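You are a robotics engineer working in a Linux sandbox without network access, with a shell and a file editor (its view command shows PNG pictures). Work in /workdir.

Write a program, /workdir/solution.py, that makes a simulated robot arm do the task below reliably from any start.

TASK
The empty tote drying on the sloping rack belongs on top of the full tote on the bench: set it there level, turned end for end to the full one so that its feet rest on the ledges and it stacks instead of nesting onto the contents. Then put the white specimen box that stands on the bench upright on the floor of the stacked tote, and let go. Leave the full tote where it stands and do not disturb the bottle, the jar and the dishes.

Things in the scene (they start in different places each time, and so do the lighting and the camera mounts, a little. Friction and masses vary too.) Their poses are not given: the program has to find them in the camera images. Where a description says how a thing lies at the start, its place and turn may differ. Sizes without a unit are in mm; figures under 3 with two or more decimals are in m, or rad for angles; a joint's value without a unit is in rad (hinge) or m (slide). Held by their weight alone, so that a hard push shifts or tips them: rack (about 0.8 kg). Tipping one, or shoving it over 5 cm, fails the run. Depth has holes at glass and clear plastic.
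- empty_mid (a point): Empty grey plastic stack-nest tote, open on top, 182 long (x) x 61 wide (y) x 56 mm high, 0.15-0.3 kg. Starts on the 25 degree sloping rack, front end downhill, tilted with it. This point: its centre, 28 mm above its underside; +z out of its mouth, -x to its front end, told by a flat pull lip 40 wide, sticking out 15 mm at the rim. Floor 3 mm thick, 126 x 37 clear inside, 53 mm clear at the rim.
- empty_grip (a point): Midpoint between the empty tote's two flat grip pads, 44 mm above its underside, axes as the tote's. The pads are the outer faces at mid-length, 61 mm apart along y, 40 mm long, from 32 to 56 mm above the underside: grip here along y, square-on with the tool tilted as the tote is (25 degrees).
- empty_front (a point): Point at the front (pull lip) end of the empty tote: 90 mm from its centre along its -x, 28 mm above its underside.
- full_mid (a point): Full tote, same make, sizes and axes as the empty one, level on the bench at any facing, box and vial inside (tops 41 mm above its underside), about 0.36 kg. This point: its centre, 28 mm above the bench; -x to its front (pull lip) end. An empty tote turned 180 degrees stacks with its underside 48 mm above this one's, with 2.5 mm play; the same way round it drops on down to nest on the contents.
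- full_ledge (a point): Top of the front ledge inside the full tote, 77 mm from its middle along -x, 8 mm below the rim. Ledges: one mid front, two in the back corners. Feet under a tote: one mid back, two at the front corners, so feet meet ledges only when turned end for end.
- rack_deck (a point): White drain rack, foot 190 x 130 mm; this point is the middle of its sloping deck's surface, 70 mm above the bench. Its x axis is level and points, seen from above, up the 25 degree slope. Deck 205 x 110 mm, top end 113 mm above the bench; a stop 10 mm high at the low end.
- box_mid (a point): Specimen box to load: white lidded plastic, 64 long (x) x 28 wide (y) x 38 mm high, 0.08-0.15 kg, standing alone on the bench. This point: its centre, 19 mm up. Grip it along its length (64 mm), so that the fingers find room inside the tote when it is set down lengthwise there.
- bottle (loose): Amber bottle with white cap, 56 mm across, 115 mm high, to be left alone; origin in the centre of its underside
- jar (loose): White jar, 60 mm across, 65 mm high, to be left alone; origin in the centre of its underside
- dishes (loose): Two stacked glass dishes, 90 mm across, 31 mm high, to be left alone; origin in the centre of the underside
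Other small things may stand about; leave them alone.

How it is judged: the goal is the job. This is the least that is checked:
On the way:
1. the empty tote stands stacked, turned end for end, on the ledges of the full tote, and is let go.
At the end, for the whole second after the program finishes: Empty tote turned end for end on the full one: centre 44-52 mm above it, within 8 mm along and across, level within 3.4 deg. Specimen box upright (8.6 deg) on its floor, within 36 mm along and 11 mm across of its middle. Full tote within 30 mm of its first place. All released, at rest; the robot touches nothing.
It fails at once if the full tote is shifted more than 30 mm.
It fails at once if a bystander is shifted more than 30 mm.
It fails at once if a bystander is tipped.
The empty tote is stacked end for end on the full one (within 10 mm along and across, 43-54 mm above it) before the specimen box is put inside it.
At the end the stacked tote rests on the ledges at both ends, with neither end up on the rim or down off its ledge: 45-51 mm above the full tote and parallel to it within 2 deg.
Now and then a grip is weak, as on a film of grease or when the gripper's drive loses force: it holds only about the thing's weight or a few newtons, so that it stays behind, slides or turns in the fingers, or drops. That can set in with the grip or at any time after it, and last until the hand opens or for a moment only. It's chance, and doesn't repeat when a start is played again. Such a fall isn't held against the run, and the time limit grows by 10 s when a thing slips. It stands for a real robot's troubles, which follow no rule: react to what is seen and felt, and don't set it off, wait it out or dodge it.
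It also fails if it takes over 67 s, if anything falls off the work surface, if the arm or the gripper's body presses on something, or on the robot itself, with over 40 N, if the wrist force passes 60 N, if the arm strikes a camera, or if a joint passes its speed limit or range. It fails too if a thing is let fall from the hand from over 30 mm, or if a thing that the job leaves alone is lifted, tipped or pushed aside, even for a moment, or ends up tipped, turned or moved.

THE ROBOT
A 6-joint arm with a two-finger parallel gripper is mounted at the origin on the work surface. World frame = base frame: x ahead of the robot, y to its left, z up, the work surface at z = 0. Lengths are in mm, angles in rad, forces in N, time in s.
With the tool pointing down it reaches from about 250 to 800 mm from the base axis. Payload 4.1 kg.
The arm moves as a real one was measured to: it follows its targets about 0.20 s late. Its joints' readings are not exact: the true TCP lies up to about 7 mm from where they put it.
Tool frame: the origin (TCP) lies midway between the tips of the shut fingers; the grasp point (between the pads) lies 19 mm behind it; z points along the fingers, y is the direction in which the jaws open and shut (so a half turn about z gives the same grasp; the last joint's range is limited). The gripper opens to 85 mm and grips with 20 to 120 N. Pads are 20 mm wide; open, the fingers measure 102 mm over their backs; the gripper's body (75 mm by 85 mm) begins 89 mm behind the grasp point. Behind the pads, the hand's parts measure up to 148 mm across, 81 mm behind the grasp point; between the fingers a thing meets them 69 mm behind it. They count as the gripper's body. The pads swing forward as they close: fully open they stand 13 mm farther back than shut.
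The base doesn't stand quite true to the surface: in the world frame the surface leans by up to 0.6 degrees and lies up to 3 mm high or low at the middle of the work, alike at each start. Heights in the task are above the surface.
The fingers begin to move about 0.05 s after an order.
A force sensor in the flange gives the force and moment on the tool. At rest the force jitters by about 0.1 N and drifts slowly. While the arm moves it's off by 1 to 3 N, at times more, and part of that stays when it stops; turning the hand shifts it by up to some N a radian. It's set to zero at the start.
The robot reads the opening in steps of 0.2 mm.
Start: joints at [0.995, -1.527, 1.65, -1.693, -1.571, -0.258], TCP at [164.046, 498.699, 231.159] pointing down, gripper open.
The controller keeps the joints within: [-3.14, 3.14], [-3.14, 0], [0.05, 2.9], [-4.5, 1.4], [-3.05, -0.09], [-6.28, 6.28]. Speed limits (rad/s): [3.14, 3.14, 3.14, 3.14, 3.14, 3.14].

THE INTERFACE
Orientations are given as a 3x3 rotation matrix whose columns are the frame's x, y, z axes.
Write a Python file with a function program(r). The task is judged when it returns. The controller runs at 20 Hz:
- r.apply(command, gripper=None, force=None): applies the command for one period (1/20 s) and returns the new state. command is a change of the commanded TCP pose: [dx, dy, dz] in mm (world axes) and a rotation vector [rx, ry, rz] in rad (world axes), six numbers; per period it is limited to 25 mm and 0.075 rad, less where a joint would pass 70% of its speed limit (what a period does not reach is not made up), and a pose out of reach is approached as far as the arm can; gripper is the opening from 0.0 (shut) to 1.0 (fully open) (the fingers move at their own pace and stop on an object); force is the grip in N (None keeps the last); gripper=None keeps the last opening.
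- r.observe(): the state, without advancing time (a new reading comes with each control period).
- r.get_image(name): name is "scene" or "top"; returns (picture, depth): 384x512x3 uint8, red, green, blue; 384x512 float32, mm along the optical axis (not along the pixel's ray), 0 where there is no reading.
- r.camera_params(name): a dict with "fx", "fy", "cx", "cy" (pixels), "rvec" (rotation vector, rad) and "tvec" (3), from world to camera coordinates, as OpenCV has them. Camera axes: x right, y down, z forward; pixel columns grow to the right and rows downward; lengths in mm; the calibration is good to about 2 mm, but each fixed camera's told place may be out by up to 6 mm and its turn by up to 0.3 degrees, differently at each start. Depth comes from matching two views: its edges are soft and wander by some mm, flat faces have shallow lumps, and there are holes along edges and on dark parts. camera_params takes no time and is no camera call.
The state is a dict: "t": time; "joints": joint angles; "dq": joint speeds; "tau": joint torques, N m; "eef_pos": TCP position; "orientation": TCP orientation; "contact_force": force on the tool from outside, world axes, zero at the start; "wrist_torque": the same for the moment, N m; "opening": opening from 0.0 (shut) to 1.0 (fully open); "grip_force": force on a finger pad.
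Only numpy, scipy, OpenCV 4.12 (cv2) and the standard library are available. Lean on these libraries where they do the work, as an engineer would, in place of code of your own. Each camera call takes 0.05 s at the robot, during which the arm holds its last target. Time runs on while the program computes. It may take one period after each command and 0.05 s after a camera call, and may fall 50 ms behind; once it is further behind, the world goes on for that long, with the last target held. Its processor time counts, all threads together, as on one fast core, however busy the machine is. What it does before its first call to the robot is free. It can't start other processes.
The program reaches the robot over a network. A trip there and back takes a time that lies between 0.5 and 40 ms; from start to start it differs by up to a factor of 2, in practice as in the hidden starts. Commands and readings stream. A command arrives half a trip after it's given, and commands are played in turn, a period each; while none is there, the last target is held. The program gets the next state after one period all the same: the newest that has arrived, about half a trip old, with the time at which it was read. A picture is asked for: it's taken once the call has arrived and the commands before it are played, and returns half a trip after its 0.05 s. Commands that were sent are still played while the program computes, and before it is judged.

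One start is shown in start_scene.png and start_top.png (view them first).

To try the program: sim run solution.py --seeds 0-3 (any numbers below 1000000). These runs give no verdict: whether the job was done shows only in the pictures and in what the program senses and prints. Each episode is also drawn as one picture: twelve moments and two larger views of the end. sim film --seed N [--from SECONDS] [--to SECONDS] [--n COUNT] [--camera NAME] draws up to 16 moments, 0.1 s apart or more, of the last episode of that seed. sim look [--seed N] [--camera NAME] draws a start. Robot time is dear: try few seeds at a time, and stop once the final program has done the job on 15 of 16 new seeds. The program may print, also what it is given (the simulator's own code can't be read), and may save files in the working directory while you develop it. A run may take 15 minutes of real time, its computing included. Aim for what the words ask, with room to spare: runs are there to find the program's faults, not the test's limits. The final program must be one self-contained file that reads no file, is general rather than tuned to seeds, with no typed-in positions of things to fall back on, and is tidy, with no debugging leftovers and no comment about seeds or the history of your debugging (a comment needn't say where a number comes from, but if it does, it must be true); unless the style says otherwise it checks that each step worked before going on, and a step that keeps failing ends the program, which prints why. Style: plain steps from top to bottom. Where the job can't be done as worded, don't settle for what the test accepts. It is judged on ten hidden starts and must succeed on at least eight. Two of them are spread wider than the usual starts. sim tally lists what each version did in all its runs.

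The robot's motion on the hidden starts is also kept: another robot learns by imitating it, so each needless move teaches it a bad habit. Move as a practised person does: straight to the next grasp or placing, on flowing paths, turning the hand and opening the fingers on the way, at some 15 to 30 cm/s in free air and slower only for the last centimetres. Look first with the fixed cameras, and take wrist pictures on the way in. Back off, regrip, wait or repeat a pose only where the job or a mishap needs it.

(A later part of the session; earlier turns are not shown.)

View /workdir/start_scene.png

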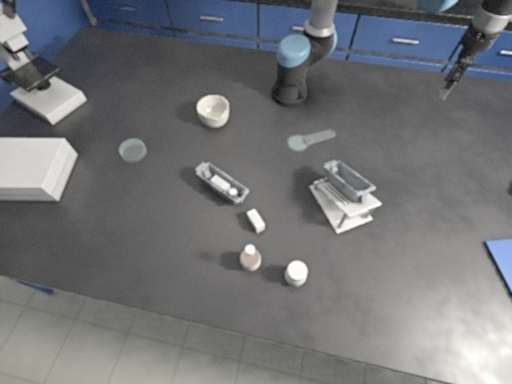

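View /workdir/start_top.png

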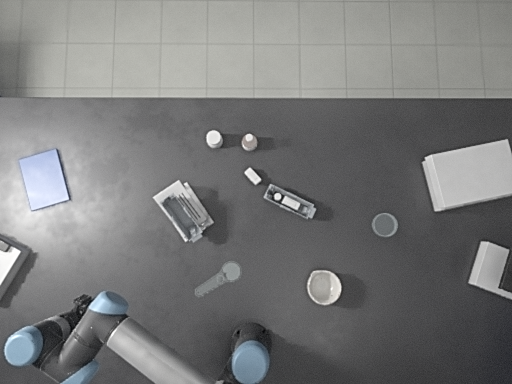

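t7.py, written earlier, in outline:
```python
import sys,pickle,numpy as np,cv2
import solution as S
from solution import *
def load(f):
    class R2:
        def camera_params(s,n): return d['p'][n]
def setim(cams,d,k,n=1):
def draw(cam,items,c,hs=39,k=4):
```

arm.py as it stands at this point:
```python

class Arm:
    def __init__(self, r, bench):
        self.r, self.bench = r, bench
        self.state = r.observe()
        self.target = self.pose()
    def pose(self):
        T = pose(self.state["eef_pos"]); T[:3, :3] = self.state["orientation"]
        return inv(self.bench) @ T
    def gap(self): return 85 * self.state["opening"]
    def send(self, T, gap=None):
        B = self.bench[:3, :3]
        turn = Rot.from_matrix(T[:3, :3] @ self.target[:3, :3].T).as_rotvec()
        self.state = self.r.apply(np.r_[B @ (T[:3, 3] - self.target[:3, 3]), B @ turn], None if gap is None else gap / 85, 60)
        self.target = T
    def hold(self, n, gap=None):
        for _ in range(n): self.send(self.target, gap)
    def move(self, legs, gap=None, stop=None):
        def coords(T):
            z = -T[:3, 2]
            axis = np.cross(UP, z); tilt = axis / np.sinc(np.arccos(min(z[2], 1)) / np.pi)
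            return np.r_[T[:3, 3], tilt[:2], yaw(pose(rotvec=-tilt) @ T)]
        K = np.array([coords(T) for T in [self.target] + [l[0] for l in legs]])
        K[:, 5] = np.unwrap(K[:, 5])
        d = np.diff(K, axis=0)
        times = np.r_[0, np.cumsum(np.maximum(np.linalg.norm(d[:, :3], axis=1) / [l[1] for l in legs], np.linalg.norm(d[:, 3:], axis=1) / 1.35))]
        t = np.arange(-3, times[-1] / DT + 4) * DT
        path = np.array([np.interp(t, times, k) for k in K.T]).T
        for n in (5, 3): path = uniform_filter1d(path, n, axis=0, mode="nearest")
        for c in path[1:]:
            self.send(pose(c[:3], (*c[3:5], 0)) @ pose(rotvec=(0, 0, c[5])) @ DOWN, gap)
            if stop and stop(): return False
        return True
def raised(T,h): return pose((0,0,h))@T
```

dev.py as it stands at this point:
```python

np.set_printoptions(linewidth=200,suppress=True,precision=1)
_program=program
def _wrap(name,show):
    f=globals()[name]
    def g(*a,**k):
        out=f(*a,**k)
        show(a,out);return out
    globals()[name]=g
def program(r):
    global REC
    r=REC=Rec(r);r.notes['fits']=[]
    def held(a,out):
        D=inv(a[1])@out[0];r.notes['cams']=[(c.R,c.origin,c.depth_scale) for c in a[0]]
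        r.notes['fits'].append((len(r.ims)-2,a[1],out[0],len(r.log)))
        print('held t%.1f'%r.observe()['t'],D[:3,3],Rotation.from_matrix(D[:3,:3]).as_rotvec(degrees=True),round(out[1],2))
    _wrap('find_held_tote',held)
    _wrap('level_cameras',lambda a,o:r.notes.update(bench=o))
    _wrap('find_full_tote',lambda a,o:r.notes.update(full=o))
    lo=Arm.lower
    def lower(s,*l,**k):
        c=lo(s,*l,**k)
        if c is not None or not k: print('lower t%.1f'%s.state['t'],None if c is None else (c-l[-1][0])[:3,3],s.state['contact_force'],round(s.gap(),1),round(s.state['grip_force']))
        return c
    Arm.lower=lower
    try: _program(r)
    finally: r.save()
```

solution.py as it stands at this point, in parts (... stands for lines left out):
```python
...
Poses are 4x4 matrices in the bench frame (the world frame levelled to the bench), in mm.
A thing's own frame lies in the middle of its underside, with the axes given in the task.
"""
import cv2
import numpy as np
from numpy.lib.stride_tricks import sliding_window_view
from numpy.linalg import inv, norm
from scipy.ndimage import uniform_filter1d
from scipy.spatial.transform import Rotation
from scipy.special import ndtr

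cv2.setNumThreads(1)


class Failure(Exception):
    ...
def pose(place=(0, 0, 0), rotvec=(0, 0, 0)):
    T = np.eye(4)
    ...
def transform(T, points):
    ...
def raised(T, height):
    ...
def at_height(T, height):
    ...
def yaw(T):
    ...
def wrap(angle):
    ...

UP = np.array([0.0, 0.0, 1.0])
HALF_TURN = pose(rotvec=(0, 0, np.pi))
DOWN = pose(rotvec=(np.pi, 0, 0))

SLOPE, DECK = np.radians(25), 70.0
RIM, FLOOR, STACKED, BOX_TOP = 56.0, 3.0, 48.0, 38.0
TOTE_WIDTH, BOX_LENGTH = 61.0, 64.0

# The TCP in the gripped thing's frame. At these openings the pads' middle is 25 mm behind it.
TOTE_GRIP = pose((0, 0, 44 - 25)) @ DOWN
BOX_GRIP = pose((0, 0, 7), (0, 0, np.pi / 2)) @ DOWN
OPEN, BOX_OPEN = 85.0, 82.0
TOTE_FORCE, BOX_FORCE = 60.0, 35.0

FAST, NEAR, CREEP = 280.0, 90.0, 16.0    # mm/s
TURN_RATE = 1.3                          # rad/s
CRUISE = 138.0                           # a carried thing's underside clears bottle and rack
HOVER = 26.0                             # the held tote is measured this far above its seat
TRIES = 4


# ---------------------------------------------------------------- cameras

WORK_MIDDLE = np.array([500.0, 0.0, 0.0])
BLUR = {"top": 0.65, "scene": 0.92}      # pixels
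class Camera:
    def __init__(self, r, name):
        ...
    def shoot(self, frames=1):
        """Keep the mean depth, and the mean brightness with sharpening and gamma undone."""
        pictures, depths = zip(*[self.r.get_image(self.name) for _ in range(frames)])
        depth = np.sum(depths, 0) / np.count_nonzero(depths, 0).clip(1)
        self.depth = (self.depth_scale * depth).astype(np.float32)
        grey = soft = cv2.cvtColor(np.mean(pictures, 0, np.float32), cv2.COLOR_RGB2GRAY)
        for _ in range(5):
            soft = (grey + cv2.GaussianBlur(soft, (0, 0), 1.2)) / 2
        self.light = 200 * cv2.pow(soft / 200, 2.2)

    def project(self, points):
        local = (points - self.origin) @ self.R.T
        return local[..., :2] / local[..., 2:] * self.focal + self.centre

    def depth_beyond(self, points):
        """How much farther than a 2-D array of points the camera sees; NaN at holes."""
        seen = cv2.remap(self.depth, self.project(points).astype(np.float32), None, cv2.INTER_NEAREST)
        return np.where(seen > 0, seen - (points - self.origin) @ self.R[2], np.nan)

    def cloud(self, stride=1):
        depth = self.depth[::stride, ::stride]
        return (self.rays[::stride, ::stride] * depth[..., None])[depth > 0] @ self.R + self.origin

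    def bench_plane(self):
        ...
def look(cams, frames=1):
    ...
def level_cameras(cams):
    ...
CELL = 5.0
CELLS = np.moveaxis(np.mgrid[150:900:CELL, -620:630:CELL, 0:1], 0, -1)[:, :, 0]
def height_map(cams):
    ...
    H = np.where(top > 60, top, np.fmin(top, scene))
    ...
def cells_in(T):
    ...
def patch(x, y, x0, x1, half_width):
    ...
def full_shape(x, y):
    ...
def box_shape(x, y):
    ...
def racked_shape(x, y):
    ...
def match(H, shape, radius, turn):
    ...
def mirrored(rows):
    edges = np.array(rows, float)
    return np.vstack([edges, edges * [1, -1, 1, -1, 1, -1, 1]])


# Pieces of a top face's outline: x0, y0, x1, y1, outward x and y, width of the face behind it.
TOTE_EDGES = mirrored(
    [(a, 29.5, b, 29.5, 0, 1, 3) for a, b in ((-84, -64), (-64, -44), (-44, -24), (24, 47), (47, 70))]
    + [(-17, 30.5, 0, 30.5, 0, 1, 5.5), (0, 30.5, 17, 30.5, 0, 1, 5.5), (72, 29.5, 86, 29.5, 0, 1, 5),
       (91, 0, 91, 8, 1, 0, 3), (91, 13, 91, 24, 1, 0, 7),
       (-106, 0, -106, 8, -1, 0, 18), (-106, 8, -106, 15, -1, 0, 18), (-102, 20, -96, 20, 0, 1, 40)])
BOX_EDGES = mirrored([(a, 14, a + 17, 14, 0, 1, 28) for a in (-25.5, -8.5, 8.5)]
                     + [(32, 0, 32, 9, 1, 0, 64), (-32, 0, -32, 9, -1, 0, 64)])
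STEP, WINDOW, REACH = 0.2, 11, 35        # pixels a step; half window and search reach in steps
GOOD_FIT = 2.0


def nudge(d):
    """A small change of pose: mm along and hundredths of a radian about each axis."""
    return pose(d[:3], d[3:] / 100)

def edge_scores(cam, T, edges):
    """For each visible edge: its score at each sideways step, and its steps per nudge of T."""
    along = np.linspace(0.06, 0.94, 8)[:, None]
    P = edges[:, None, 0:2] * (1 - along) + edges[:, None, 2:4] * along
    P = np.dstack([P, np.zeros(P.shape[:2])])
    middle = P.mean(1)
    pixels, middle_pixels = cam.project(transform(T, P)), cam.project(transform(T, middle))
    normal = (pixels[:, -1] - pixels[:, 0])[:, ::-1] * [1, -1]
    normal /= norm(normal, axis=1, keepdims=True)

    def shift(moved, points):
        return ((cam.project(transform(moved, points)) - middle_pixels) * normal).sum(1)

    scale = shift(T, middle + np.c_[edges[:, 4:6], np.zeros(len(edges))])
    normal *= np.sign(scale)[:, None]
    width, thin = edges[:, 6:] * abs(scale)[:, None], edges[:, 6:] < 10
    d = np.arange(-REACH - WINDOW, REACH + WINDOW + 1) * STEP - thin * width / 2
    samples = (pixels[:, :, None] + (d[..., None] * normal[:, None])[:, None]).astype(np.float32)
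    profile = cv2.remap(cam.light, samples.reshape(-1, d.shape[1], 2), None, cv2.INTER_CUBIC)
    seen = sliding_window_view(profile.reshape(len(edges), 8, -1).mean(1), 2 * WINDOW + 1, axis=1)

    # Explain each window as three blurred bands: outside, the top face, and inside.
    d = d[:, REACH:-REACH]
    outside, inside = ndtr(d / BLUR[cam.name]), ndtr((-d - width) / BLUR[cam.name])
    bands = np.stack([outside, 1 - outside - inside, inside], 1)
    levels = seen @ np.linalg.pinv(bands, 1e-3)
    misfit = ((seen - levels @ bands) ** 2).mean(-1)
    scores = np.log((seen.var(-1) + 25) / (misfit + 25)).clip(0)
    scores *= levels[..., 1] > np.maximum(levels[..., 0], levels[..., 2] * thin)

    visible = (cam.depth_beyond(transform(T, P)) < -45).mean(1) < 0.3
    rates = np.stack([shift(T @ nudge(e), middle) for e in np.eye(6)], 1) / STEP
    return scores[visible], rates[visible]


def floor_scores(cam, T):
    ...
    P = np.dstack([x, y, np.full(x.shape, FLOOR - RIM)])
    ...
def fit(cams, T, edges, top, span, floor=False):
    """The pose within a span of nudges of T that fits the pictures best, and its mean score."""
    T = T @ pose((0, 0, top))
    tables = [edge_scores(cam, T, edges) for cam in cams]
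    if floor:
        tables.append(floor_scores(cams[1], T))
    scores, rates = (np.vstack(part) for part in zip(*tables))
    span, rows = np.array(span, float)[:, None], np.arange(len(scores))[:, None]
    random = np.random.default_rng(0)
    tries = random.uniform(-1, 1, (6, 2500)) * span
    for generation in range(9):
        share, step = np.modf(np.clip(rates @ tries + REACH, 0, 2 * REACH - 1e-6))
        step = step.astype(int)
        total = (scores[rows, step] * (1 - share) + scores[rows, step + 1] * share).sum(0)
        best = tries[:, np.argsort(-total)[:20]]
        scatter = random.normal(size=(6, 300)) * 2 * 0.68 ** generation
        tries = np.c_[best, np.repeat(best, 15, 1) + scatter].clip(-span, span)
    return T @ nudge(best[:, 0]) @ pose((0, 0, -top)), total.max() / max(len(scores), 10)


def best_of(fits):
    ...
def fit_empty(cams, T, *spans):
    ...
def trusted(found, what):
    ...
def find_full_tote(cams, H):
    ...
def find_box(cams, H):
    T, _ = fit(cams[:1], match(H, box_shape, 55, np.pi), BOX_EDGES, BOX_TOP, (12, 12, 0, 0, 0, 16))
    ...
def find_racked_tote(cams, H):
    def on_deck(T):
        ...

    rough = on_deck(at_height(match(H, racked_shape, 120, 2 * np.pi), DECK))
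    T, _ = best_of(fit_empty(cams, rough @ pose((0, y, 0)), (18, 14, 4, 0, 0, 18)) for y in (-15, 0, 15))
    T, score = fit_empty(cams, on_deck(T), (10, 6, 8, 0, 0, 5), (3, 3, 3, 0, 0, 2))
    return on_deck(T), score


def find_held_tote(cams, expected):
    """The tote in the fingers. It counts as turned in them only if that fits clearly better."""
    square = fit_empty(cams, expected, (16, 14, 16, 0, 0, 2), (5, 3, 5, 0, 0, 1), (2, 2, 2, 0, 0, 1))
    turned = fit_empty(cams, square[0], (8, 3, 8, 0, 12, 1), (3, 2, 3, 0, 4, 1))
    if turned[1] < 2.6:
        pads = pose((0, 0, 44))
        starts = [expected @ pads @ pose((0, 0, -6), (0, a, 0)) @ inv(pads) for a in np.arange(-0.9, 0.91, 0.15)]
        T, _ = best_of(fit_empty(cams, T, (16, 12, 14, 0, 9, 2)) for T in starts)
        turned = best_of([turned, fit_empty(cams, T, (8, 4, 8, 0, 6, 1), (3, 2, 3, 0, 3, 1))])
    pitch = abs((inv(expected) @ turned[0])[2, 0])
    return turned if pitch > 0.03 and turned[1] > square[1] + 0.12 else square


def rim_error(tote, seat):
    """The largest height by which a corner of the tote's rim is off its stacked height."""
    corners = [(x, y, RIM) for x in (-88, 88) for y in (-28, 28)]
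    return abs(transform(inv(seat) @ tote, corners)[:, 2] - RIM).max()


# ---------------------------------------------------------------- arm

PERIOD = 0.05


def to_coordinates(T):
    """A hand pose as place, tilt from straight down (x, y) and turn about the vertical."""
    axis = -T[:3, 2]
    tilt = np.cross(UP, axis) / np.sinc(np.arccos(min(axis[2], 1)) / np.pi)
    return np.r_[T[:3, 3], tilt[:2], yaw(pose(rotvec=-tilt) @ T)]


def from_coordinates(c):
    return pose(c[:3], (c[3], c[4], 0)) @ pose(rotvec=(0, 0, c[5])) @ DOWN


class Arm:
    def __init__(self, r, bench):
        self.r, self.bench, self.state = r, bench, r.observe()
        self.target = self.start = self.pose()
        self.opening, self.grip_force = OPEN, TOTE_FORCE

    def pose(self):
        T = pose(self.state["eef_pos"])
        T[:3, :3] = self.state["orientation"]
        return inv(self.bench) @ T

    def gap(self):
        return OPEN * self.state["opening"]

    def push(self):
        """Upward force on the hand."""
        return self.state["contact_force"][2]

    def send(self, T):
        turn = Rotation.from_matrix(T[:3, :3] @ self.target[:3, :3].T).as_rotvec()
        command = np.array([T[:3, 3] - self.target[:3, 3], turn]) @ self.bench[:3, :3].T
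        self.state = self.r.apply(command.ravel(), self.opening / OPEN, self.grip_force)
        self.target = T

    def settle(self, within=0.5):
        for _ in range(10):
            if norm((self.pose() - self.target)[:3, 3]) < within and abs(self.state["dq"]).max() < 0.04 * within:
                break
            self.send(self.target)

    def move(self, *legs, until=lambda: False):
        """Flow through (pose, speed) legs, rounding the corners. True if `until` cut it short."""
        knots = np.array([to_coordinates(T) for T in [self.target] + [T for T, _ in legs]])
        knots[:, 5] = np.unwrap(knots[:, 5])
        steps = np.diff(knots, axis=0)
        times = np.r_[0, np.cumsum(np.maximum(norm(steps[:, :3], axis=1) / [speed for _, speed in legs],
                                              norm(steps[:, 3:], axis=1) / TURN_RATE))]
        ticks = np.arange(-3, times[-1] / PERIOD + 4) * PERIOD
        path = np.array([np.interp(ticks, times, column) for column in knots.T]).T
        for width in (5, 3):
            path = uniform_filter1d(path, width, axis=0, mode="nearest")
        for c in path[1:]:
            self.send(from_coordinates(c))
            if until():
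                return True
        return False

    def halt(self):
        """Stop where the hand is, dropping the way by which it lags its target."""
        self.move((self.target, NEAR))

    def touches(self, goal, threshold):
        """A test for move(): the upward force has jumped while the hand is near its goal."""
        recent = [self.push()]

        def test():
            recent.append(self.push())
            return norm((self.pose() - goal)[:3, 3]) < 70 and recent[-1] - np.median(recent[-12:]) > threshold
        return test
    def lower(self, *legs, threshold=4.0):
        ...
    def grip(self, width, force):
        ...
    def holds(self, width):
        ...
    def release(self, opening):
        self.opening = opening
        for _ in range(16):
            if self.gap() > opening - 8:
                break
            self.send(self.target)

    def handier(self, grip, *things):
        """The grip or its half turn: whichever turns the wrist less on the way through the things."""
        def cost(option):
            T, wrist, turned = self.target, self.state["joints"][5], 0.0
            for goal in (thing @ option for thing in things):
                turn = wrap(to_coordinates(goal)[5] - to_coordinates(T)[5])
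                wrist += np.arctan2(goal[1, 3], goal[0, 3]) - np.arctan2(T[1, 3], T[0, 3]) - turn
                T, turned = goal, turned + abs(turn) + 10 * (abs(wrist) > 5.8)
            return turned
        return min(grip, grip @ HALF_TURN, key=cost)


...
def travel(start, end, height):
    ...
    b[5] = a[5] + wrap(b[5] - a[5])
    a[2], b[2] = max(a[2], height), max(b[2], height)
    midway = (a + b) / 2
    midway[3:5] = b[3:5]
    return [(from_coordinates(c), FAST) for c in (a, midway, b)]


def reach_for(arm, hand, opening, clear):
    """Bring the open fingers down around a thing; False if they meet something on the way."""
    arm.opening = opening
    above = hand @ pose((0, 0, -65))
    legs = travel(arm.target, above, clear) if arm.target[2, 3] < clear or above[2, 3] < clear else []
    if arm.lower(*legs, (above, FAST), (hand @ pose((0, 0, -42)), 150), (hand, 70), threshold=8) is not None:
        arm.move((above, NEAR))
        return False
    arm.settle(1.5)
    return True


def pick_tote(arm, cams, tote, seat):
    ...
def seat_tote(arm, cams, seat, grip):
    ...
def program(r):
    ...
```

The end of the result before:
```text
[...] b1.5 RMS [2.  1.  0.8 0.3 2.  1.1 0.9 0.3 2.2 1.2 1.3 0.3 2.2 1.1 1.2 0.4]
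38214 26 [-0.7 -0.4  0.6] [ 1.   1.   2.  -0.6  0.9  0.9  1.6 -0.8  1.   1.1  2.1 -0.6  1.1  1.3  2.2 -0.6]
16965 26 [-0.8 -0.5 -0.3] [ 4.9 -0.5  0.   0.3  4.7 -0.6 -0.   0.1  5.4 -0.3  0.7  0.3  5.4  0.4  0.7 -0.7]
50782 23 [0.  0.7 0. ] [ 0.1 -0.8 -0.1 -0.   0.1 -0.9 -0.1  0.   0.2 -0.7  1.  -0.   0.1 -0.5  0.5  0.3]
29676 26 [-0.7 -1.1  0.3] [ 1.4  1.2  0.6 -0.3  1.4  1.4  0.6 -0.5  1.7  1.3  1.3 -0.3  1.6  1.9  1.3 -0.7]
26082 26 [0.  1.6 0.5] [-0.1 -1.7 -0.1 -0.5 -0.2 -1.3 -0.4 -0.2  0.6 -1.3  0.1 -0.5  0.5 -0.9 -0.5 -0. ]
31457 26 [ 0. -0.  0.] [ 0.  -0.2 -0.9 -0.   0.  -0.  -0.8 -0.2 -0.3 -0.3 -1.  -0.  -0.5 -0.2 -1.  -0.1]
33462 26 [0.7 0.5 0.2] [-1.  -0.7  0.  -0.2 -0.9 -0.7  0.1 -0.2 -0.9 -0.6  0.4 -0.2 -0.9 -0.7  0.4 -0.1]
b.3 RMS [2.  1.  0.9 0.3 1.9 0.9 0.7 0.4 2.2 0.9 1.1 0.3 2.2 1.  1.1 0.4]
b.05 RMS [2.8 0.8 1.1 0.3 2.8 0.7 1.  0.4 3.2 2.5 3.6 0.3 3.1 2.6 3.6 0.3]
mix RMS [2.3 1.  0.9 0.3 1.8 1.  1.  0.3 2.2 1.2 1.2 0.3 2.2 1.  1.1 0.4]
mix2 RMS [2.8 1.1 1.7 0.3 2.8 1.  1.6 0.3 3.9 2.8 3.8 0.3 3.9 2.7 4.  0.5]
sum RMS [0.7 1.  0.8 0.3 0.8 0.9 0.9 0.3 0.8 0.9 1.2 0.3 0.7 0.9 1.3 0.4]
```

```bash
cd /workdir; cat > t9.py <<'E'
from t7 import *
def armpose(d,n):
    l=d['log'][n-1];T=pose(l['eef_pos']);T[:3,:3]=l['orientation'];return inv(d['notes']['bench'])@T
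def cap(c,A,h):
    p=transform(A,[0,0,-h]);u=c.project(p);im=c.raw[0].astype(int)
    m=(im[...,2]-im[...,0]>30).astype(np.uint8);n,lab,st,ce=cv2.connectedComponentsWithStats(m)
    k=1+norm(ce[1:]-u,axis=1).argmin();ray=np.r_[(ce[k]-c.centre)/c.focal,1]@c.R
    P=(c.rays*c.depth[...,None])[(lab==k)&(c.depth>0)]@c.R+c.origin
    return (c.origin+ray*(p[2]-c.origin[2])/ray[2]-p)[:2],st[k,4],np.median(P[:,2])-A[2,3]
for h in(305,315,325,335):
 for f in sys.argv[1:]:
    d,cams=load(f);fits=d['notes']['fits']
    setim(cams,d,0,2);A0=armpose(d,1);e0=cap(cams[0],A0,h)
    k,T0,T,n=fits[1];setim(cams,d,k);e=cap(cams[0],armpose(d,n),h);es=cap(cams[1],armpose(d,n),h)
    r=fits[0]
    print(h,f,e0[0],e[0],es[0],e[1],round(e[2]),'lat hover %.1f %.1f'%(e[0]@T[:2,1],(inv(T0)@T)[1,3]),'rack %.1f %.1f %.1f'%(e0[0]@r[2][:2,1],e[0]@r[2][:2,1],(inv(r[1])@r[2])[1,3]))
E
python3 t9.py 38214 16965 50782 29676 26082 31457 33462
```

```text
305 38214 [-9.9 28.5] [ 4.5 -2.4] [-34.  -12.4] 551 359 lat hover -1.8 -1.1 rack 30.2 -3.7 -0.8
305 16965 [-6.7 23.4] [3.4 2.8] [-33.3  -3. ] 515 358 lat hover 1.7 1.9 rack 24.3 1.5 -1.6
305 50782 [-6.9 28.3] [1.5 0.6] [-38.2  -7.9] 525 359 lat hover -1.5 3.0 rack 28.8 -0.0 -1.1
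305 29676 [-7.7 22.1] [ 6.1 -0.3] [-32.7  -4.8] 515 358 lat hover 2.3 -2.3 rack 23.4 -2.3 -4.1
305 26082 [-10.   25.9] [-1.9 -0. ] [-46.   -8.8] 505 356 lat hover 1.1 4.3 rack 26.4 0.1 -2.8
305 31457 [-0.5 19.4] [  3.  -11.8] [-39.6 -30.3] 550 357 lat hover -10.5 -3.5 rack 19.4 -11.9 -7.2
305 33462 [-13.1  21.8] [ 1.4 -1.3] [-42.  -11.4] 548 357 lat hover -1.3 6.9 rack 25.4 -1.9 2.2
315 38214 [-7.  22.2] [ 2.7 -2. ] [-24.5  -8.6] 551 359 lat hover -1.7 -1.1 rack 23.2 -2.8 -0.8
315 16965 [-4.1 17.4] [1.9 2. ] [-22.   -2.5] 515 358 lat hover 1.3 1.9 rack 17.7 1.2 -1.6
315 50782 [-4.2 22.4] [0.7 1. ] [-25.8  -4.3] 525 359 lat hover -0.6 3.0 rack 22.4 0.7 -1.1
315 29676 [-4.8 16.1] [ 4.3 -0.7] [-22.7  -3.1] 515 358 lat hover 1.2 -2.3 rack 16.8 -2.1 -4.1
315 26082 [-7.3 19.7] [-3.3 -0. ] [-34.6  -5.5] 505 356 lat hover 1.8 4.3 rack 20.1 0.2 -2.8
315 31457 [ 2.3 13.4] [ 2.  -9.1] [-27.8 -22.1] 550 357 lat hover -8.2 -3.5 rack 13.3 -9.2 -7.2
315 33462 [-10.4  15.6] [-0.6 -0.7] [-31.7  -7.4] 548 357 lat hover 0.6 6.9 rack 18.8 -0.3 2.2
325 38214 [-4.1 15.8] [ 0.8 -1.6] [-14.9  -4.8] 551 359 lat hover -1.5 -1.1 rack 16.3 -1.8 -0.8
325 16965 [-1.4 11.3] [0.5 1.1] [-10.8  -1.9] 515 358 lat hover 1.0 1.9 rack 11.1 0.9 -1.6
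325 50782 [-1.5 16.5] [-0.1  1.5] [-13.3  -0.7] 525 359 lat hover 0.2 3.0 rack 15.9 1.5 -1.1
325 29676 [-1.9 10.1] [ 2.5 -1. ] [-12.8  -1.5] 515 358 lat hover 0.1 -2.3 rack 10.2 -1.8 -4.1
325 26082 [-4.6 13.5] [-4.6 -0. ] [-23.1  -2.1] 505 356 lat hover 2.5 4.3 rack 13.8 0.2 -2.8
325 31457 [5.  7.5] [ 1.1 -6.5] [-15.9 -14. ] 550 357 lat hover -5.9 -3.5 rack 7.3 -6.5 -7.2
325 33462 [-7.6  9.4] [-2.5 -0.1] [-21.4  -3.4] 548 357 lat hover 2.5 6.9 rack 12.1 1.4 2.2
335 38214 [-1.2  9.5] [-1.1 -1.3] [-5.4 -1. ] 551 359 lat hover -1.4 -1.1 rack 9.4 -0.9 -0.8
335 16965 [1.3 5.2] [-1.   0.3] [ 0.5 -1.3] 515 358 lat hover 0.6 1.9 rack 4.5 0.6 -1.6
335 50782 [ 1.3 10.6] [-0.9  2. ] [-0.8  2.8] 525 359 lat hover 1.1 3.0 rack 9.4 2.2 -1.1
335 29676 [1.  4.1] [ 0.7 -1.4] [-2.9  0.2] 515 358 lat hover -1.0 -2.3 rack 3.6 -1.5 -4.1
335 26082 [-1.9  7.4] [-6. -0.] [-11.7   1.2] 505 356 lat hover 3.3 4.3 rack 7.5 0.3 -2.8
335 31457 [7.8 1.5] [ 0.2 -3.8] [-4.1 -5.8] 550 357 lat hover -3.6 -3.5 rack 1.3 -3.8 -7.2
335 33462 [-4.9  3.2] [-4.5  0.5] [-11.    0.7] 548 357 lat hover 4.4 6.9 rack 5.5 3.0 2.2
```

```bash
cd /workdir; python3 - <<'E'
s=open('solution.py').read()
def rep(a,b):
    global s
    assert s.count(a)==1,a
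    s=s.replace(a,b)
rep("from scipy.ndimage import uniform_filter1d","from scipy.ndimage import uniform_filter1d")
rep('''        grey = soft = cv2.cvtColor(np.mean(pictures, 0, np.float32), cv2.COLOR_RGB2GRAY)
''','''        self.colour = np.mean(pictures, 0, np.float32)
        grey = soft = cv2.cvtColor(self.colour, cv2.COLOR_RGB2GRAY)
''')
rep('"""Keep the mean depth, and the mean brightness with sharpening and gamma undone."""','"""Keep the mean depth and colour, and the brightness with sharpening and gamma undone."""')
rep('''    def depth_beyond(self, points):
        """How much farther than a 2-D array of points the camera sees; NaN at holes."""
        seen = cv2.remap(self.depth, self.project(points).astype(np.float32), None, cv2.INTER_NEAREST)
        return np.where(seen > 0, seen - (points - self.origin) @ self.R[2], np.nan)
''','''    def depth_beyond(self, points, patch_size=1):
        """How much farther than each of a 2-D array of points the nearest reading round it lies."""
        nearest = cv2.erode(np.where(self.depth > 0, self.depth, 1e4), np.ones((patch_size, patch_size)))
        seen = cv2.remap(nearest, self.project(points).astype(np.float32), None, cv2.INTER_NEAREST)
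        return seen - (points - self.origin) @ self.R[2]
''')
rep("(cam.depth_beyond(transform(T, P)) < -45)","(cam.depth_beyond(transform(T, P), 5) < -45)")
rep('''BOX_EDGES = mirrored([(a, 14, a + 17, 14, 0, 1, 28) for a in (-25.5, -8.5, 8.5)]
                     + [(32, 0, 32, 9, 1, 0, 64), (-32, 0, -32, 9, -1, 0, 64)])
''','''BOX_EDGES = mirrored([(a, 14, a + 17, 14, 0, 1, 28) for a in (-25.5, -8.5, 8.5)]
                     + [(32, 0, 32, 9, 1, 0, 64), (-32, 0, -32, 9, -1, 0, 64)])
BOX_SIDE_EDGES = BOX_EDGES * [1, BOX_TOP / BOX_WIDTH, 1, BOX_TOP / BOX_WIDTH, 1, 1, 1]
''')
rep("TOTE_WIDTH, BOX_LENGTH = 61.0, 64.0","TOTE_WIDTH, BOX_LENGTH, BOX_WIDTH = 61.0, 64.0, 28.0\nCAP = 340.0                              # from the TCP back to the middle of the blue wrist cap")
rep('''    span, rows = np.array(span, float)[:, None], np.arange(len(scores))[:, None]
''','''    if len(scores) < 4:
        return T @ pose((0, 0, -top)), 0.0
    fine = 5
    scores = cv2.resize(scores, None, fx=fine, fy=1, interpolation=cv2.INTER_CUBIC)
    span, rows = np.array(span, float)[:, None], np.arange(len(scores))[:, None]
''')
rep('''        share, step = np.modf(np.clip(rates @ tries + REACH, 0, 2 * REACH - 1e-6))
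        step = step.astype(int)
        total = (scores[rows, step] * (1 - share) + scores[rows, step + 1] * share).sum(0)
''','''        steps = (rates @ tries + REACH + 0.5).clip(0, 2 * REACH)
        total = scores[rows, (steps * fine).astype(int)].sum(0)
''')
rep("GOOD_FIT = 2.0","GOOD_FIT = 1.6")
rep("FAST, NEAR, CREEP = 280.0, 90.0, 16.0 ","FAST, NEAR, CREEP = 280.0, 90.0, 13.0 ")
rep("CRUISE = 138.0","CRUISE = 145.0")
rep("HOVER = 26.0","HOVER = 32.0")
rep("OPEN, BOX_OPEN = 85.0, 82.0","BOX_CROSS_GRIP = pose((0, 0, 12)) @ DOWN\nOPEN = 85.0")
rep("TRIES = 4","VIEWPOINT = (290.0, 0.0, 230.0)          # with the TCP here the arm hides none of the work\nTRIES = 4")
a=s.index("def find_held_tote");b=s.index("# ---------------------------------------------------------------- arm")
s=s[:a]+'''def find_held_tote(cams, expected):
    """The tote in the fingers. It counts as turned in them only if that fits clearly better."""
    square = fit_empty(cams, expected, (16, 14, 16, 0, 0, 0), (5, 3, 5, 0, 0, 0), (2, 2, 2, 0, 0, 0.8))
    turned = fit_empty(cams, square[0], (8, 3, 8, 0, 12, 0), (3, 2, 3, 0, 4, 0))
    if turned[1] < 2.5:
        pads = pose((0, 0, 44))
        starts = [expected @ pads @ pose((0, 0, -8), (0, a, 0)) @ inv(pads) for a in np.linspace(-0.9, 0.9, 13)]
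        T, _ = best_of(fit_empty(cams, T, (16, 12, 16, 0, 9, 0)) for T in starts)
        turned = best_of([turned, fit_empty(cams, T, (8, 4, 8, 0, 6, 0), (3, 2, 3, 0, 3, 0.8))])
    change = inv(square[0]) @ turned[0]
    differs = abs(change[2, 0]) > 0.03 or norm(change[:3, 3]) > 8
    return turned if differs and turned[1] > square[1] + 0.12 else square


def find_fallen_tote(cams, H, before):
    """The empty tote on the rack, or however it stands where the height map has newly risen."""
    found = [find_racked_tote(cams, H)]
    risen = cv2.morphologyEx(np.uint8(H > before + 14), cv2.MORPH_CLOSE, np.ones((3, 3)))
    _, labels, stats, _ = cv2.connectedComponentsWithStats(risen)
    if len(stats) > 1 and stats[1:, cv2.CC_STAT_AREA].max() > 100:
        blob = labels == 1 + stats[1:, cv2.CC_STAT_AREA].argmax()
        centre, size, angle = cv2.minAreaRect(CELLS[blob][:, :2].astype(np.float32))
        for turn in (0, np.pi):
            T = pose((*centre, 0), (0, 0, np.radians(angle + 90 * (size[1] > size[0])) + turn))
            x = cells_in(T)[0][blob]
            front, back = (np.percentile(H[blob][end], 90) + 8 for end in (x < x.min() + 30, x > x.max() - 30))
            rim = raised(T, (front + back) / 2) @ pose((7, 0, 0), (0, np.arctan2(front - back, np.ptp(x) - 20), 0))
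            starts = [rim @ pose((0, y, -RIM)) if not roll else rim @ pose((0, y, 0), (roll, 0, 0)) @ pose((0, 0, -RIM))
                      for roll in (-0.4, 0, 0.4) for y in (-10, 10)]
            T2, _ = best_of(fit_empty(cams, S, (16, 12, 14, 20, 10, 12), (6, 6, 6, 10, 5, 5)) for S in starts)
            found.append(fit_empty(cams, T2, (3, 3, 3, 6, 3, 3)))
            found.append(fit_empty(cams, T @ pose((7, 0, 0)), (16, 14, 0, 0, 0, 14), (3, 3, 0, 0, 0, 3)))
    return best_of(found)


def is_stacked(tote, seat):
    ends = transform(inv(seat) @ tote, [(-88, 0, RIM), (88, 0, RIM)]) - [(-88, 0, RIM), (88, 0, RIM)]
    return abs(ends).max() < 5


def box_is_in(cams, tote):
    """Does the scene camera see a top at the upright box's height in the middle of the tote?"""
    x, y = np.mgrid[-12:13:3, -3:4:3]
    top = transform(tote, np.dstack([x, y, np.full(x.shape, FLOOR + BOX_TOP)]))
    return np.median(cams[1].depth_beyond(top))


def sighting_error(cam, hand):
    """Where the top camera sees the wrist cap, less where the joints put it."""
    cap = transform(hand, (0, 0, -CAP))
    _, _, stats, centres = cv2.connectedComponentsWithStats(np.uint8(cam.colour[..., 2] > cam.colour[..., 0] + 30))
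    rays = np.c_[(centres - cam.centre) / cam.focal, np.ones(len(centres))][stats[:, cv2.CC_STAT_AREA] > 300] @ cam.R
    errors = cam.origin + rays * (cap[2] - cam.origin[2]) / rays[:, 2:] - cap
    return min((e for e in errors if norm(e) < 20), key=norm, default=np.zeros(3))


# ---------------------------------------------------------------- room for the hand

def obstacles(H, glass, box):
    """Top points of everything on the bench but the box."""
    tops = np.maximum(H, 35 * glass)
    others = (tops > 14) & ~patch(*cells_in(box), -42, 42, 24)
    return CELLS[others] + tops[others, None] * UP


def with_tote(points, tote):
    x, y = np.mgrid[-106:92:4, -30:31:4]
    rim = np.dstack([x, y, np.full(x.shape, RIM)])[(x > -92) | (abs(y) < 23)]
    return np.vstack([points, transform(tote, rim)])


def has_room(points, hand, opening, margin):
    """Do the fingers, their links and the gripper's body keep this margin from the points?"""
    x, y, z = transform(inv(hand), points).T
    parts = [(14, opening / 2 + 9, 0), (20, max(opening / 2 + 32, 64), 58), (38, 43, 100)]
    return not any(((abs(x) < dx + margin) & (abs(y) < dy + margin) & (z < -back)).any() for dx, dy, back in parts)


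def free_spot(points, box):
    """The box's pose moved to the nearest place with ample room to grip it."""
    shifts = np.mgrid[-150:151:10, -150:151:10, 0:1].reshape(3, -1).T
    for shift in shifts[np.argsort(norm(shifts, axis=1))]:
        spot = pose(shift) @ box
        if 350 < norm(spot[:2, 3]) < 720 and has_room(points, spot @ BOX_GRIP, OPEN, 20):
            return spot
    raise Failure("no free place on the bench for the specimen box")


'''+s[b:]
rep("self.target = self.start = self.pose()","self.target = self.pose()")
a=s.index("    def halt(self)");b=s.index("    def handier")
s=s[:a]+'''    def calibrate(self, error):
        """Take up a sighting error, so that the hand goes where the cameras see things."""
        self.bench = self.bench @ pose(-error)
        self.target = pose(error) @ self.target

    def feels(self, goal, threshold):
        """A test for move(): the upward force has jumped while the hand is near its goal."""
        recent = [self.push()]

        def test():
            recent.append(self.push())
            return norm((self.pose() - goal)[:3, 3]) < 70 and recent[-1] - np.median(recent[-12:]) > threshold
        return test

    def lower(self, *legs, threshold=4.0):
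        """Move until something is touched. Returns the hand's pose then, or None if nothing was."""
        if not self.move(*legs, until=self.feels(legs[-1][0], threshold)):
            return None
        contact = self.pose()
        while norm((self.target - contact)[:3, 3]) > 20:
            self.send(pose(0.4 * (contact - self.target)[:3, 3]) @ self.target)
        for height in (1.2, 0.5):
            self.send(pose((contact - self.target)[:3, 3] + height * UP) @ self.target)
        return contact

    def grip(self, width, force):
        """Close gently on a thing of this width."""
        self.grip_force = force
        while self.opening > width - 8:
            self.opening -= 4.5
            self.send(self.target)
        self.opening = 0.0
        for _ in range(3):
            self.send(self.target)

    def holds(self, width):
        return abs(self.gap() - (width - 2)) < 6

    def firm(self):
        return self.state["grip_force"] > 0.5 * self.grip_force

    def release(self, width):
        self.opening = min(width + 18, OPEN)
        for _ in range(16):
            if self.gap() > width + 8:
                return
            self.send(self.target)
        raise Failure("the fingers do not open")

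'''+s[b:]
a=s.index("def reach_for")
s=s[:a]+'''def reach_for(arm, cams, hand, width):
    """Bring the open fingers down round a thing. If they meet it, aim again by the wrist cap."""
    arm.opening = min(width + 22, OPEN)
    above = hand @ pose((0, 0, -75))
    legs = travel(arm.target, above, 130)
    for _ in range(TRIES):
        if arm.lower(*legs, (above, FAST), (hand @ pose((0, 0, -42)), 150), (hand, 70), threshold=8) is None:
            arm.settle(1.5)
            return
        arm.move((above, NEAR))
        arm.settle()
        look(cams[:1])
        arm.calibrate(sighting_error(cams[0], arm.pose()))
        legs = []
    raise Failure("the fingers keep meeting something on the way down")


def carry(arm, width, force, goal, height):
    """Grip the thing between the fingers, lift it out and bring the hand to goal.

    A grip that is felt to be weak before the thing is well off its support is taken anew.
    Returns False if the thing is lost.
    """
    hand = arm.target
    lifted = hand @ pose((0, 0, -min(55, height - hand[2, 3])))
    legs = [(hand @ pose((0, 0, -12)), NEAR), (lifted, 180), *travel(lifted, goal, height), (goal, 150)]

    def weak():
        return not arm.firm() and norm((arm.pose() - hand)[:3, 3]) < 30

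    for _ in range(TRIES):
        arm.grip(width, force)
        if arm.holds(width) and not weak():
            touched = arm.feels(goal, 7)
            if not arm.move(*legs, until=lambda: not arm.holds(width) or weak() or touched()):
                return True
            if arm.holds(width) and not weak():
                arm.move((raised(arm.target, 35), FAST))
                return True
            if arm.holds(width):
                arm.lower((hand @ pose((0, 0, -12)), NEAR), (hand, 30))
        if not arm.holds(width):
            return False
        print("weak grip: gripping again")
        arm.release(width)
        arm.move((hand, NEAR))
    raise Failure("the grip stays weak")


def look_again(arm, cams):
    """After a mishap: take the open hand out of the way and map the bench anew."""
    viewpoint = from_coordinates([*VIEWPOINT, 0, 0, to_coordinates(arm.target)[5]])
    arm.move((at_height(arm.target, max(arm.target[2, 3] + 20, 180)), FAST), (viewpoint, FAST))
    arm.opening = OPEN
    arm.settle(3)
    look(cams, 2)
    return height_map(cams)


def set_down(arm, hand):
    """Lower the box until it stands; False if it meets something far too early."""
    contact = arm.lower((raised(hand, 24), NEAR), (raised(hand, 6), 28), (raised(hand, -8), CREEP))
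    return contact is None or (contact - hand)[2, 3] < 28


def shift_box(arm, cams, box, spot, points):
    """Move the box a little way along the bench, gripped whichever way there is room for."""
    lengthwise = has_room(points, box @ BOX_GRIP, OPEN, 3) or not has_room(points, box @ BOX_CROSS_GRIP, 50, 3)
    grip, width = (BOX_GRIP, BOX_LENGTH) if lengthwise else (BOX_CROSS_GRIP, BOX_WIDTH)
    grip = arm.handier(grip, box, spot)
    reach_for(arm, cams, box @ grip, width)
    if not (carry(arm, width, BOX_FORCE, raised(spot @ grip, 24), 36) and set_down(arm, spot @ grip)):
        return False
    arm.release(width)
    return True


def seat_tote(arm, cams, seat, grip):
    """Line the held tote up by sight and lower it onto the ledges; False if it is lost."""
    misses = [(0, 0, 0), (0, 0, 0), (2, 0, 0), (-2, 0, 0), (0, 2, 0), (0, -2, 0)]
    for _ in range(3 * TRIES):
        arm.settle()
        look(cams)
        if not arm.holds(TOTE_WIDTH):
            return False
        expected = arm.pose() @ inv(grip)
        tote = trusted(find_held_tote(cams, expected), "the held tote")
        arm.calibrate(sighting_error(cams[0], arm.pose()))
        grip = inv(tote) @ arm.pose()
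        hand = seat @ pose(misses[0]) @ grip
        if abs(tote[2, 0]) < 0.08:
            contact = arm.lower((raised(hand, 17), 70), (raised(hand, 11), 30), (raised(hand, -7), CREEP))
            if contact is None or (contact - hand)[2, 3] < 4:
                return arm.holds(TOTE_WIDTH)
            print("the tote caught on the rim: lining it up again")
            misses = misses[1:] + misses[:1]
        arm.move((raised(hand, HOVER - 10), NEAR))
    raise Failure("the tote will not go down onto the ledges")


def do_job(r):
    # Find the three things.
    cams = [Camera(r, "top"), Camera(r, "scene")]
    look(cams, 2)
    arm = Arm(r, level_cameras(cams))
    H, glass = height_map(cams)
    full = find_full_tote(cams, H)
    box = find_box(cams, H)
    tote = trusted(find_racked_tote(cams, H), "the empty tote")
    seat = raised(full @ HALF_TURN, STACKED)

    # If the stack would leave the hand no room at the box, move the box aside first.
    points = obstacles(H, glass, box)
    if not has_room(with_tote(points, seat), box @ BOX_GRIP, OPEN, 6):
        spot = free_spot(with_tote(points, seat), box)
        shift_box(arm, cams, box, spot, with_tote(points, full))
        box = spot

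    # Stack the empty tote. The stack is checked once the hand has left it for the box.
    for _ in range(TRIES):
        grip = arm.handier(TOTE_GRIP, tote, seat)
        reach_for(arm, cams, tote @ grip, TOTE_WIDTH)
        if carry(arm, TOTE_WIDTH, TOTE_FORCE, raised(seat @ grip, HOVER), CRUISE + grip[2, 3]) and seat_tote(arm, cams, seat, grip):
            arm.release(TOTE_WIDTH)
            grip = arm.handier(BOX_GRIP, box)
            reach_for(arm, cams, box @ grip, BOX_LENGTH)
            look(cams)
            tote, score = fit_empty(cams, seat, (8, 8, 10, 0, 6, 4), (3, 3, 3, 0, 2, 2))
            print('stacked', (inv(seat) @ tote)[:3, 3], np.degrees(tote[2,0]).round(1), round(score,2))
            if score > GOOD_FIT and is_stacked(tote, seat):
                break
        print("the tote is not stacked: looking for it")
        tote, score = find_fallen_tote(cams, look_again(arm, cams)[0], H)
        print(tote, score)
        tote = trusted((tote, score), "the fallen tote")
    else:
        raise Failure("the tote does not stay stacked")

    hand = raised(seat, FLOOR) @ arm.handier(BOX_GRIP, seat)
    if not carry(arm, BOX_LENGTH, BOX_FORCE, raised(hand, 60), CRUISE + 7):
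        look_again(arm, cams); print('box lost'); return
    set_down(arm, hand)
    arm.release(BOX_LENGTH)
    arm.move((raised(hand, 15), NEAR), (raised(hand, 125), 220))
    arm.settle(3)
    look(cams)
    print('in', box_is_in(cams, seat))


def program(r):
    try:
        do_job(r)
    except Failure as why:
        print("Stopped:", why)
'''
open('solution.py','w').write(s)
d=open('dev.py').read()
d=d.replace("    lo=Arm.lower","    _wrap('sighting_error',lambda a,o:print('cap',o[:2]))\n    lo=Arm.lower")
d=d.replace("    finally: r.save()","""    finally:
        r.save();w=[l for l in r.log if l['g']==0 and l['opening']>.25];t=[round(l['t'],1) for a,b,l in zip(w,w[1:],w[2:]) if l['grip_force']<.8*a['grip_force']]
        if t: print('GRIP FELL at',t, min(l['grip_force'] for l in w))""")
open('dev.py','w').write(d)
E
cat > go.sh <<'E'
cat solution.py rec.py dev.py $2 > run.py; sim run run.py --seeds $1 | grep -v -e drawn -e printed: | sed 's/(forces smoothed.*limit)//'
E
sh go.sh 3,22,44,100,101,102,103,104
```

```text
seed 3: ran (18.81 s, 0.48 s of it while the program computed)
  peaks : {'wrist_N': 15.41, 'joint_speed': 0.34}
    held t6.8 [ 2.4 -4.1 -2.6] [ 0.   0.  -0.3] 3.65
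    cap [-0.1 -1.8]
    lower t8.4 [ 0.  -0.   7.5] [-3.4 -2.8 13. ] 58.4 66
    stacked [-0.7 -0.5 -0.7] -0.5 3.87
    lower t16.1 [-0.   0.   9.3] [-3.3 -0.  10.1] 62.1 40
    in -0.5027503377731364
    LOG /workdir/log/29676.pkl
    GRIP FELL at [11.8, 11.9] 37.89252519607544
seed 22: ran (25.51 s, 0.49 s of it while the program computed)
  peaks : {'wrist_N': 18.64, 'joint_speed': 0.48}
    lower t7.2 [-0.  -0.   8.8] [-3.7  2.4 15.7] 62.1 40
    held t13.7 [ 3.9 -8.3 -7.5] [-0.  -0.  -0.5] 2.77
    cap [-7.  -0.4]
    lower t15.2 [ 0.1 -0.1  9.4] [-0.4  4.9 14. ] 57.7 74
    stacked [0.1 0.  0.4] -0.3 3.0
    lower t22.7 [ 0.2 -0.1  8.5] [-0.1  2.7 19.1] 62.1 41
    in -0.40019975129280283
    LOG /workdir/log/15518.pkl
    GRIP FELL at [11.5, 18.8, 18.9] 17.324119806289673
seed 44: ran (18.94 s, 0.5 s of it while the program computed)
  peaks : {'wrist_N': 13.63, 'joint_speed': 0.4}
    held t6.7 [ 4.3 -3.4 -2. ] [-0.   0.   0.1] 3.51
    cap [ 2.8 -3.8]
    lower t8.4 [ 0.1 -0.   6.5] [-1.9 -3.7 14.4] 58.5 66
    stacked [-1.   0.1 -0.3] -0.6 3.88
    lower t16.2 [-0.  0.  8.] [-2.9 -0.4 12.1] 62.1 40
    in -3.4648944976800067
    LOG /workdir/log/16878.pkl
    GRIP FELL at [11.7, 11.8] 38.16824220120907
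seed 100: ran (18.88 s, 0.51 s of it while the program computed)
  peaks : {'wrist_N': 16.98, 'joint_speed': 0.37}
    held t7.0 [1.2 2.6 0.5] [ 0.  -0.   0.1] 3.14
    cap [-3.9 -2.4]
    lower t8.6 [ 0.1 -0.   8.8] [-3.2  2.4 15.8] 58.5 66
    stacked [-1.5  1.2  0.6] -1.9 3.02
    lower t16.1 [-0.  -0.   8.2] [-0.2  5.5 17.9] 62.1 40
    in 0.6677919060005024
    LOG /workdir/log/44657.pkl
    GRIP FELL at [12.0, 12.1] 37.84585542976856
seed 101: ran (20.58 s, 0.47 s of it while the program computed)
  peaks : {'wrist_N': 14.46, 'joint_speed': 0.38}
    held t8.2 [ 6.9  0.1 -6.8] [-0.  -2.3 -0.2] 3.65
    cap [-1.1 -0.3]
    lower t9.7 [ 0.1 -0.   8.9] [ 1.5 -5.5  8. ] 57.7 74
    stacked [0.1 0.  2. ] 0.5 3.66
    lower t17.8 [-0.1  0.   9.3] [-5.9 -2.7 15.9] 62.1 40
    in 0.38639400294403003
    LOG /workdir/log/23665.pkl
    GRIP FELL at [5.6, 13.3, 13.4] 21.82975172996521
seed 102: ran (19.12 s, 0.46 s of it while the program computed)
  peaks : {'wrist_N': 12.74, 'joint_speed': 0.53}
    held t7.2 [ 4.   2.4 -2.1] [-0.   0.  -0.3] 2.51
    cap [-0.6 -0.1]
    lower t8.7 [-0.   0.   9.6] [-1.4  1.   5.9] 58.4 66
    stacked [ 1.2 -0.5  1. ] 0.4 3.48
    lower t16.3 [0.  0.  7.6] [-3.1  1.6 13.5] 62.1 40
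    in -1.1258583818172383
    LOG /workdir/log/31236.pkl
    GRIP FELL at [12.0, 12.1] 38.42272371053696
seed 103: ran (22.57 s, 0.57 s of it while the program computed)
  peaks : {'wrist_N': 14.22, 'joint_speed': 0.46}
    held t7.7 [ 0.3 -1.5  1.5] [-0.   0.   0.5] 2.52
    cap [-3.5  3. ]
    lower t8.9 [ 0.1 -0.1 14.4] [-4.1 -0.2 -2.4] 58.7 65
    the tote caught on the rim: lining it up again
    held t9.9 [-0.3 -1.2 -0.1] [-0.  -0.  -0.1] 2.47
    cap [-0.   0.2]
    lower t11.4 [-0.   0.2  7.9] [-7.6  3.8 14.5] 58.7 66
    stacked [ 2.2 -2.2 -0.1] 1.9 2.11
    lower t19.8 [-0.   0.1 10.1] [-3.   0.4 12. ] 62.1 40
    in -0.4611428902626358
    LOG /workdir/log/23708.pkl
    GRIP FELL at [15.2, 15.3] 38.15895304083824
seed 104: ran (20.29 s, 0.48 s of it while the program computed)
  peaks : {'wrist_N': 22.88, 'joint_speed': 0.37}
    held t7.8 [ 6.4 -5.3 -0.5] [-0.   0.  -0.5] 2.59
    cap [-3.7  2. ]
    lower t9.5 [-0.   0.   7.5] [-6.   1.9 15.7] 58.5 67
    stacked [ 1.7 -1.5  0.1] 0.4 2.73
    lower t17.5 [ 0.1 -0.1  7.7] [-5.1  6.4 23.3] 62.3 40
    in -0.192134632064608
    LOG /workdir/log/45673.pkl
    GRIP FELL at [13.0, 13.1] 37.45433818286983
8 run
```

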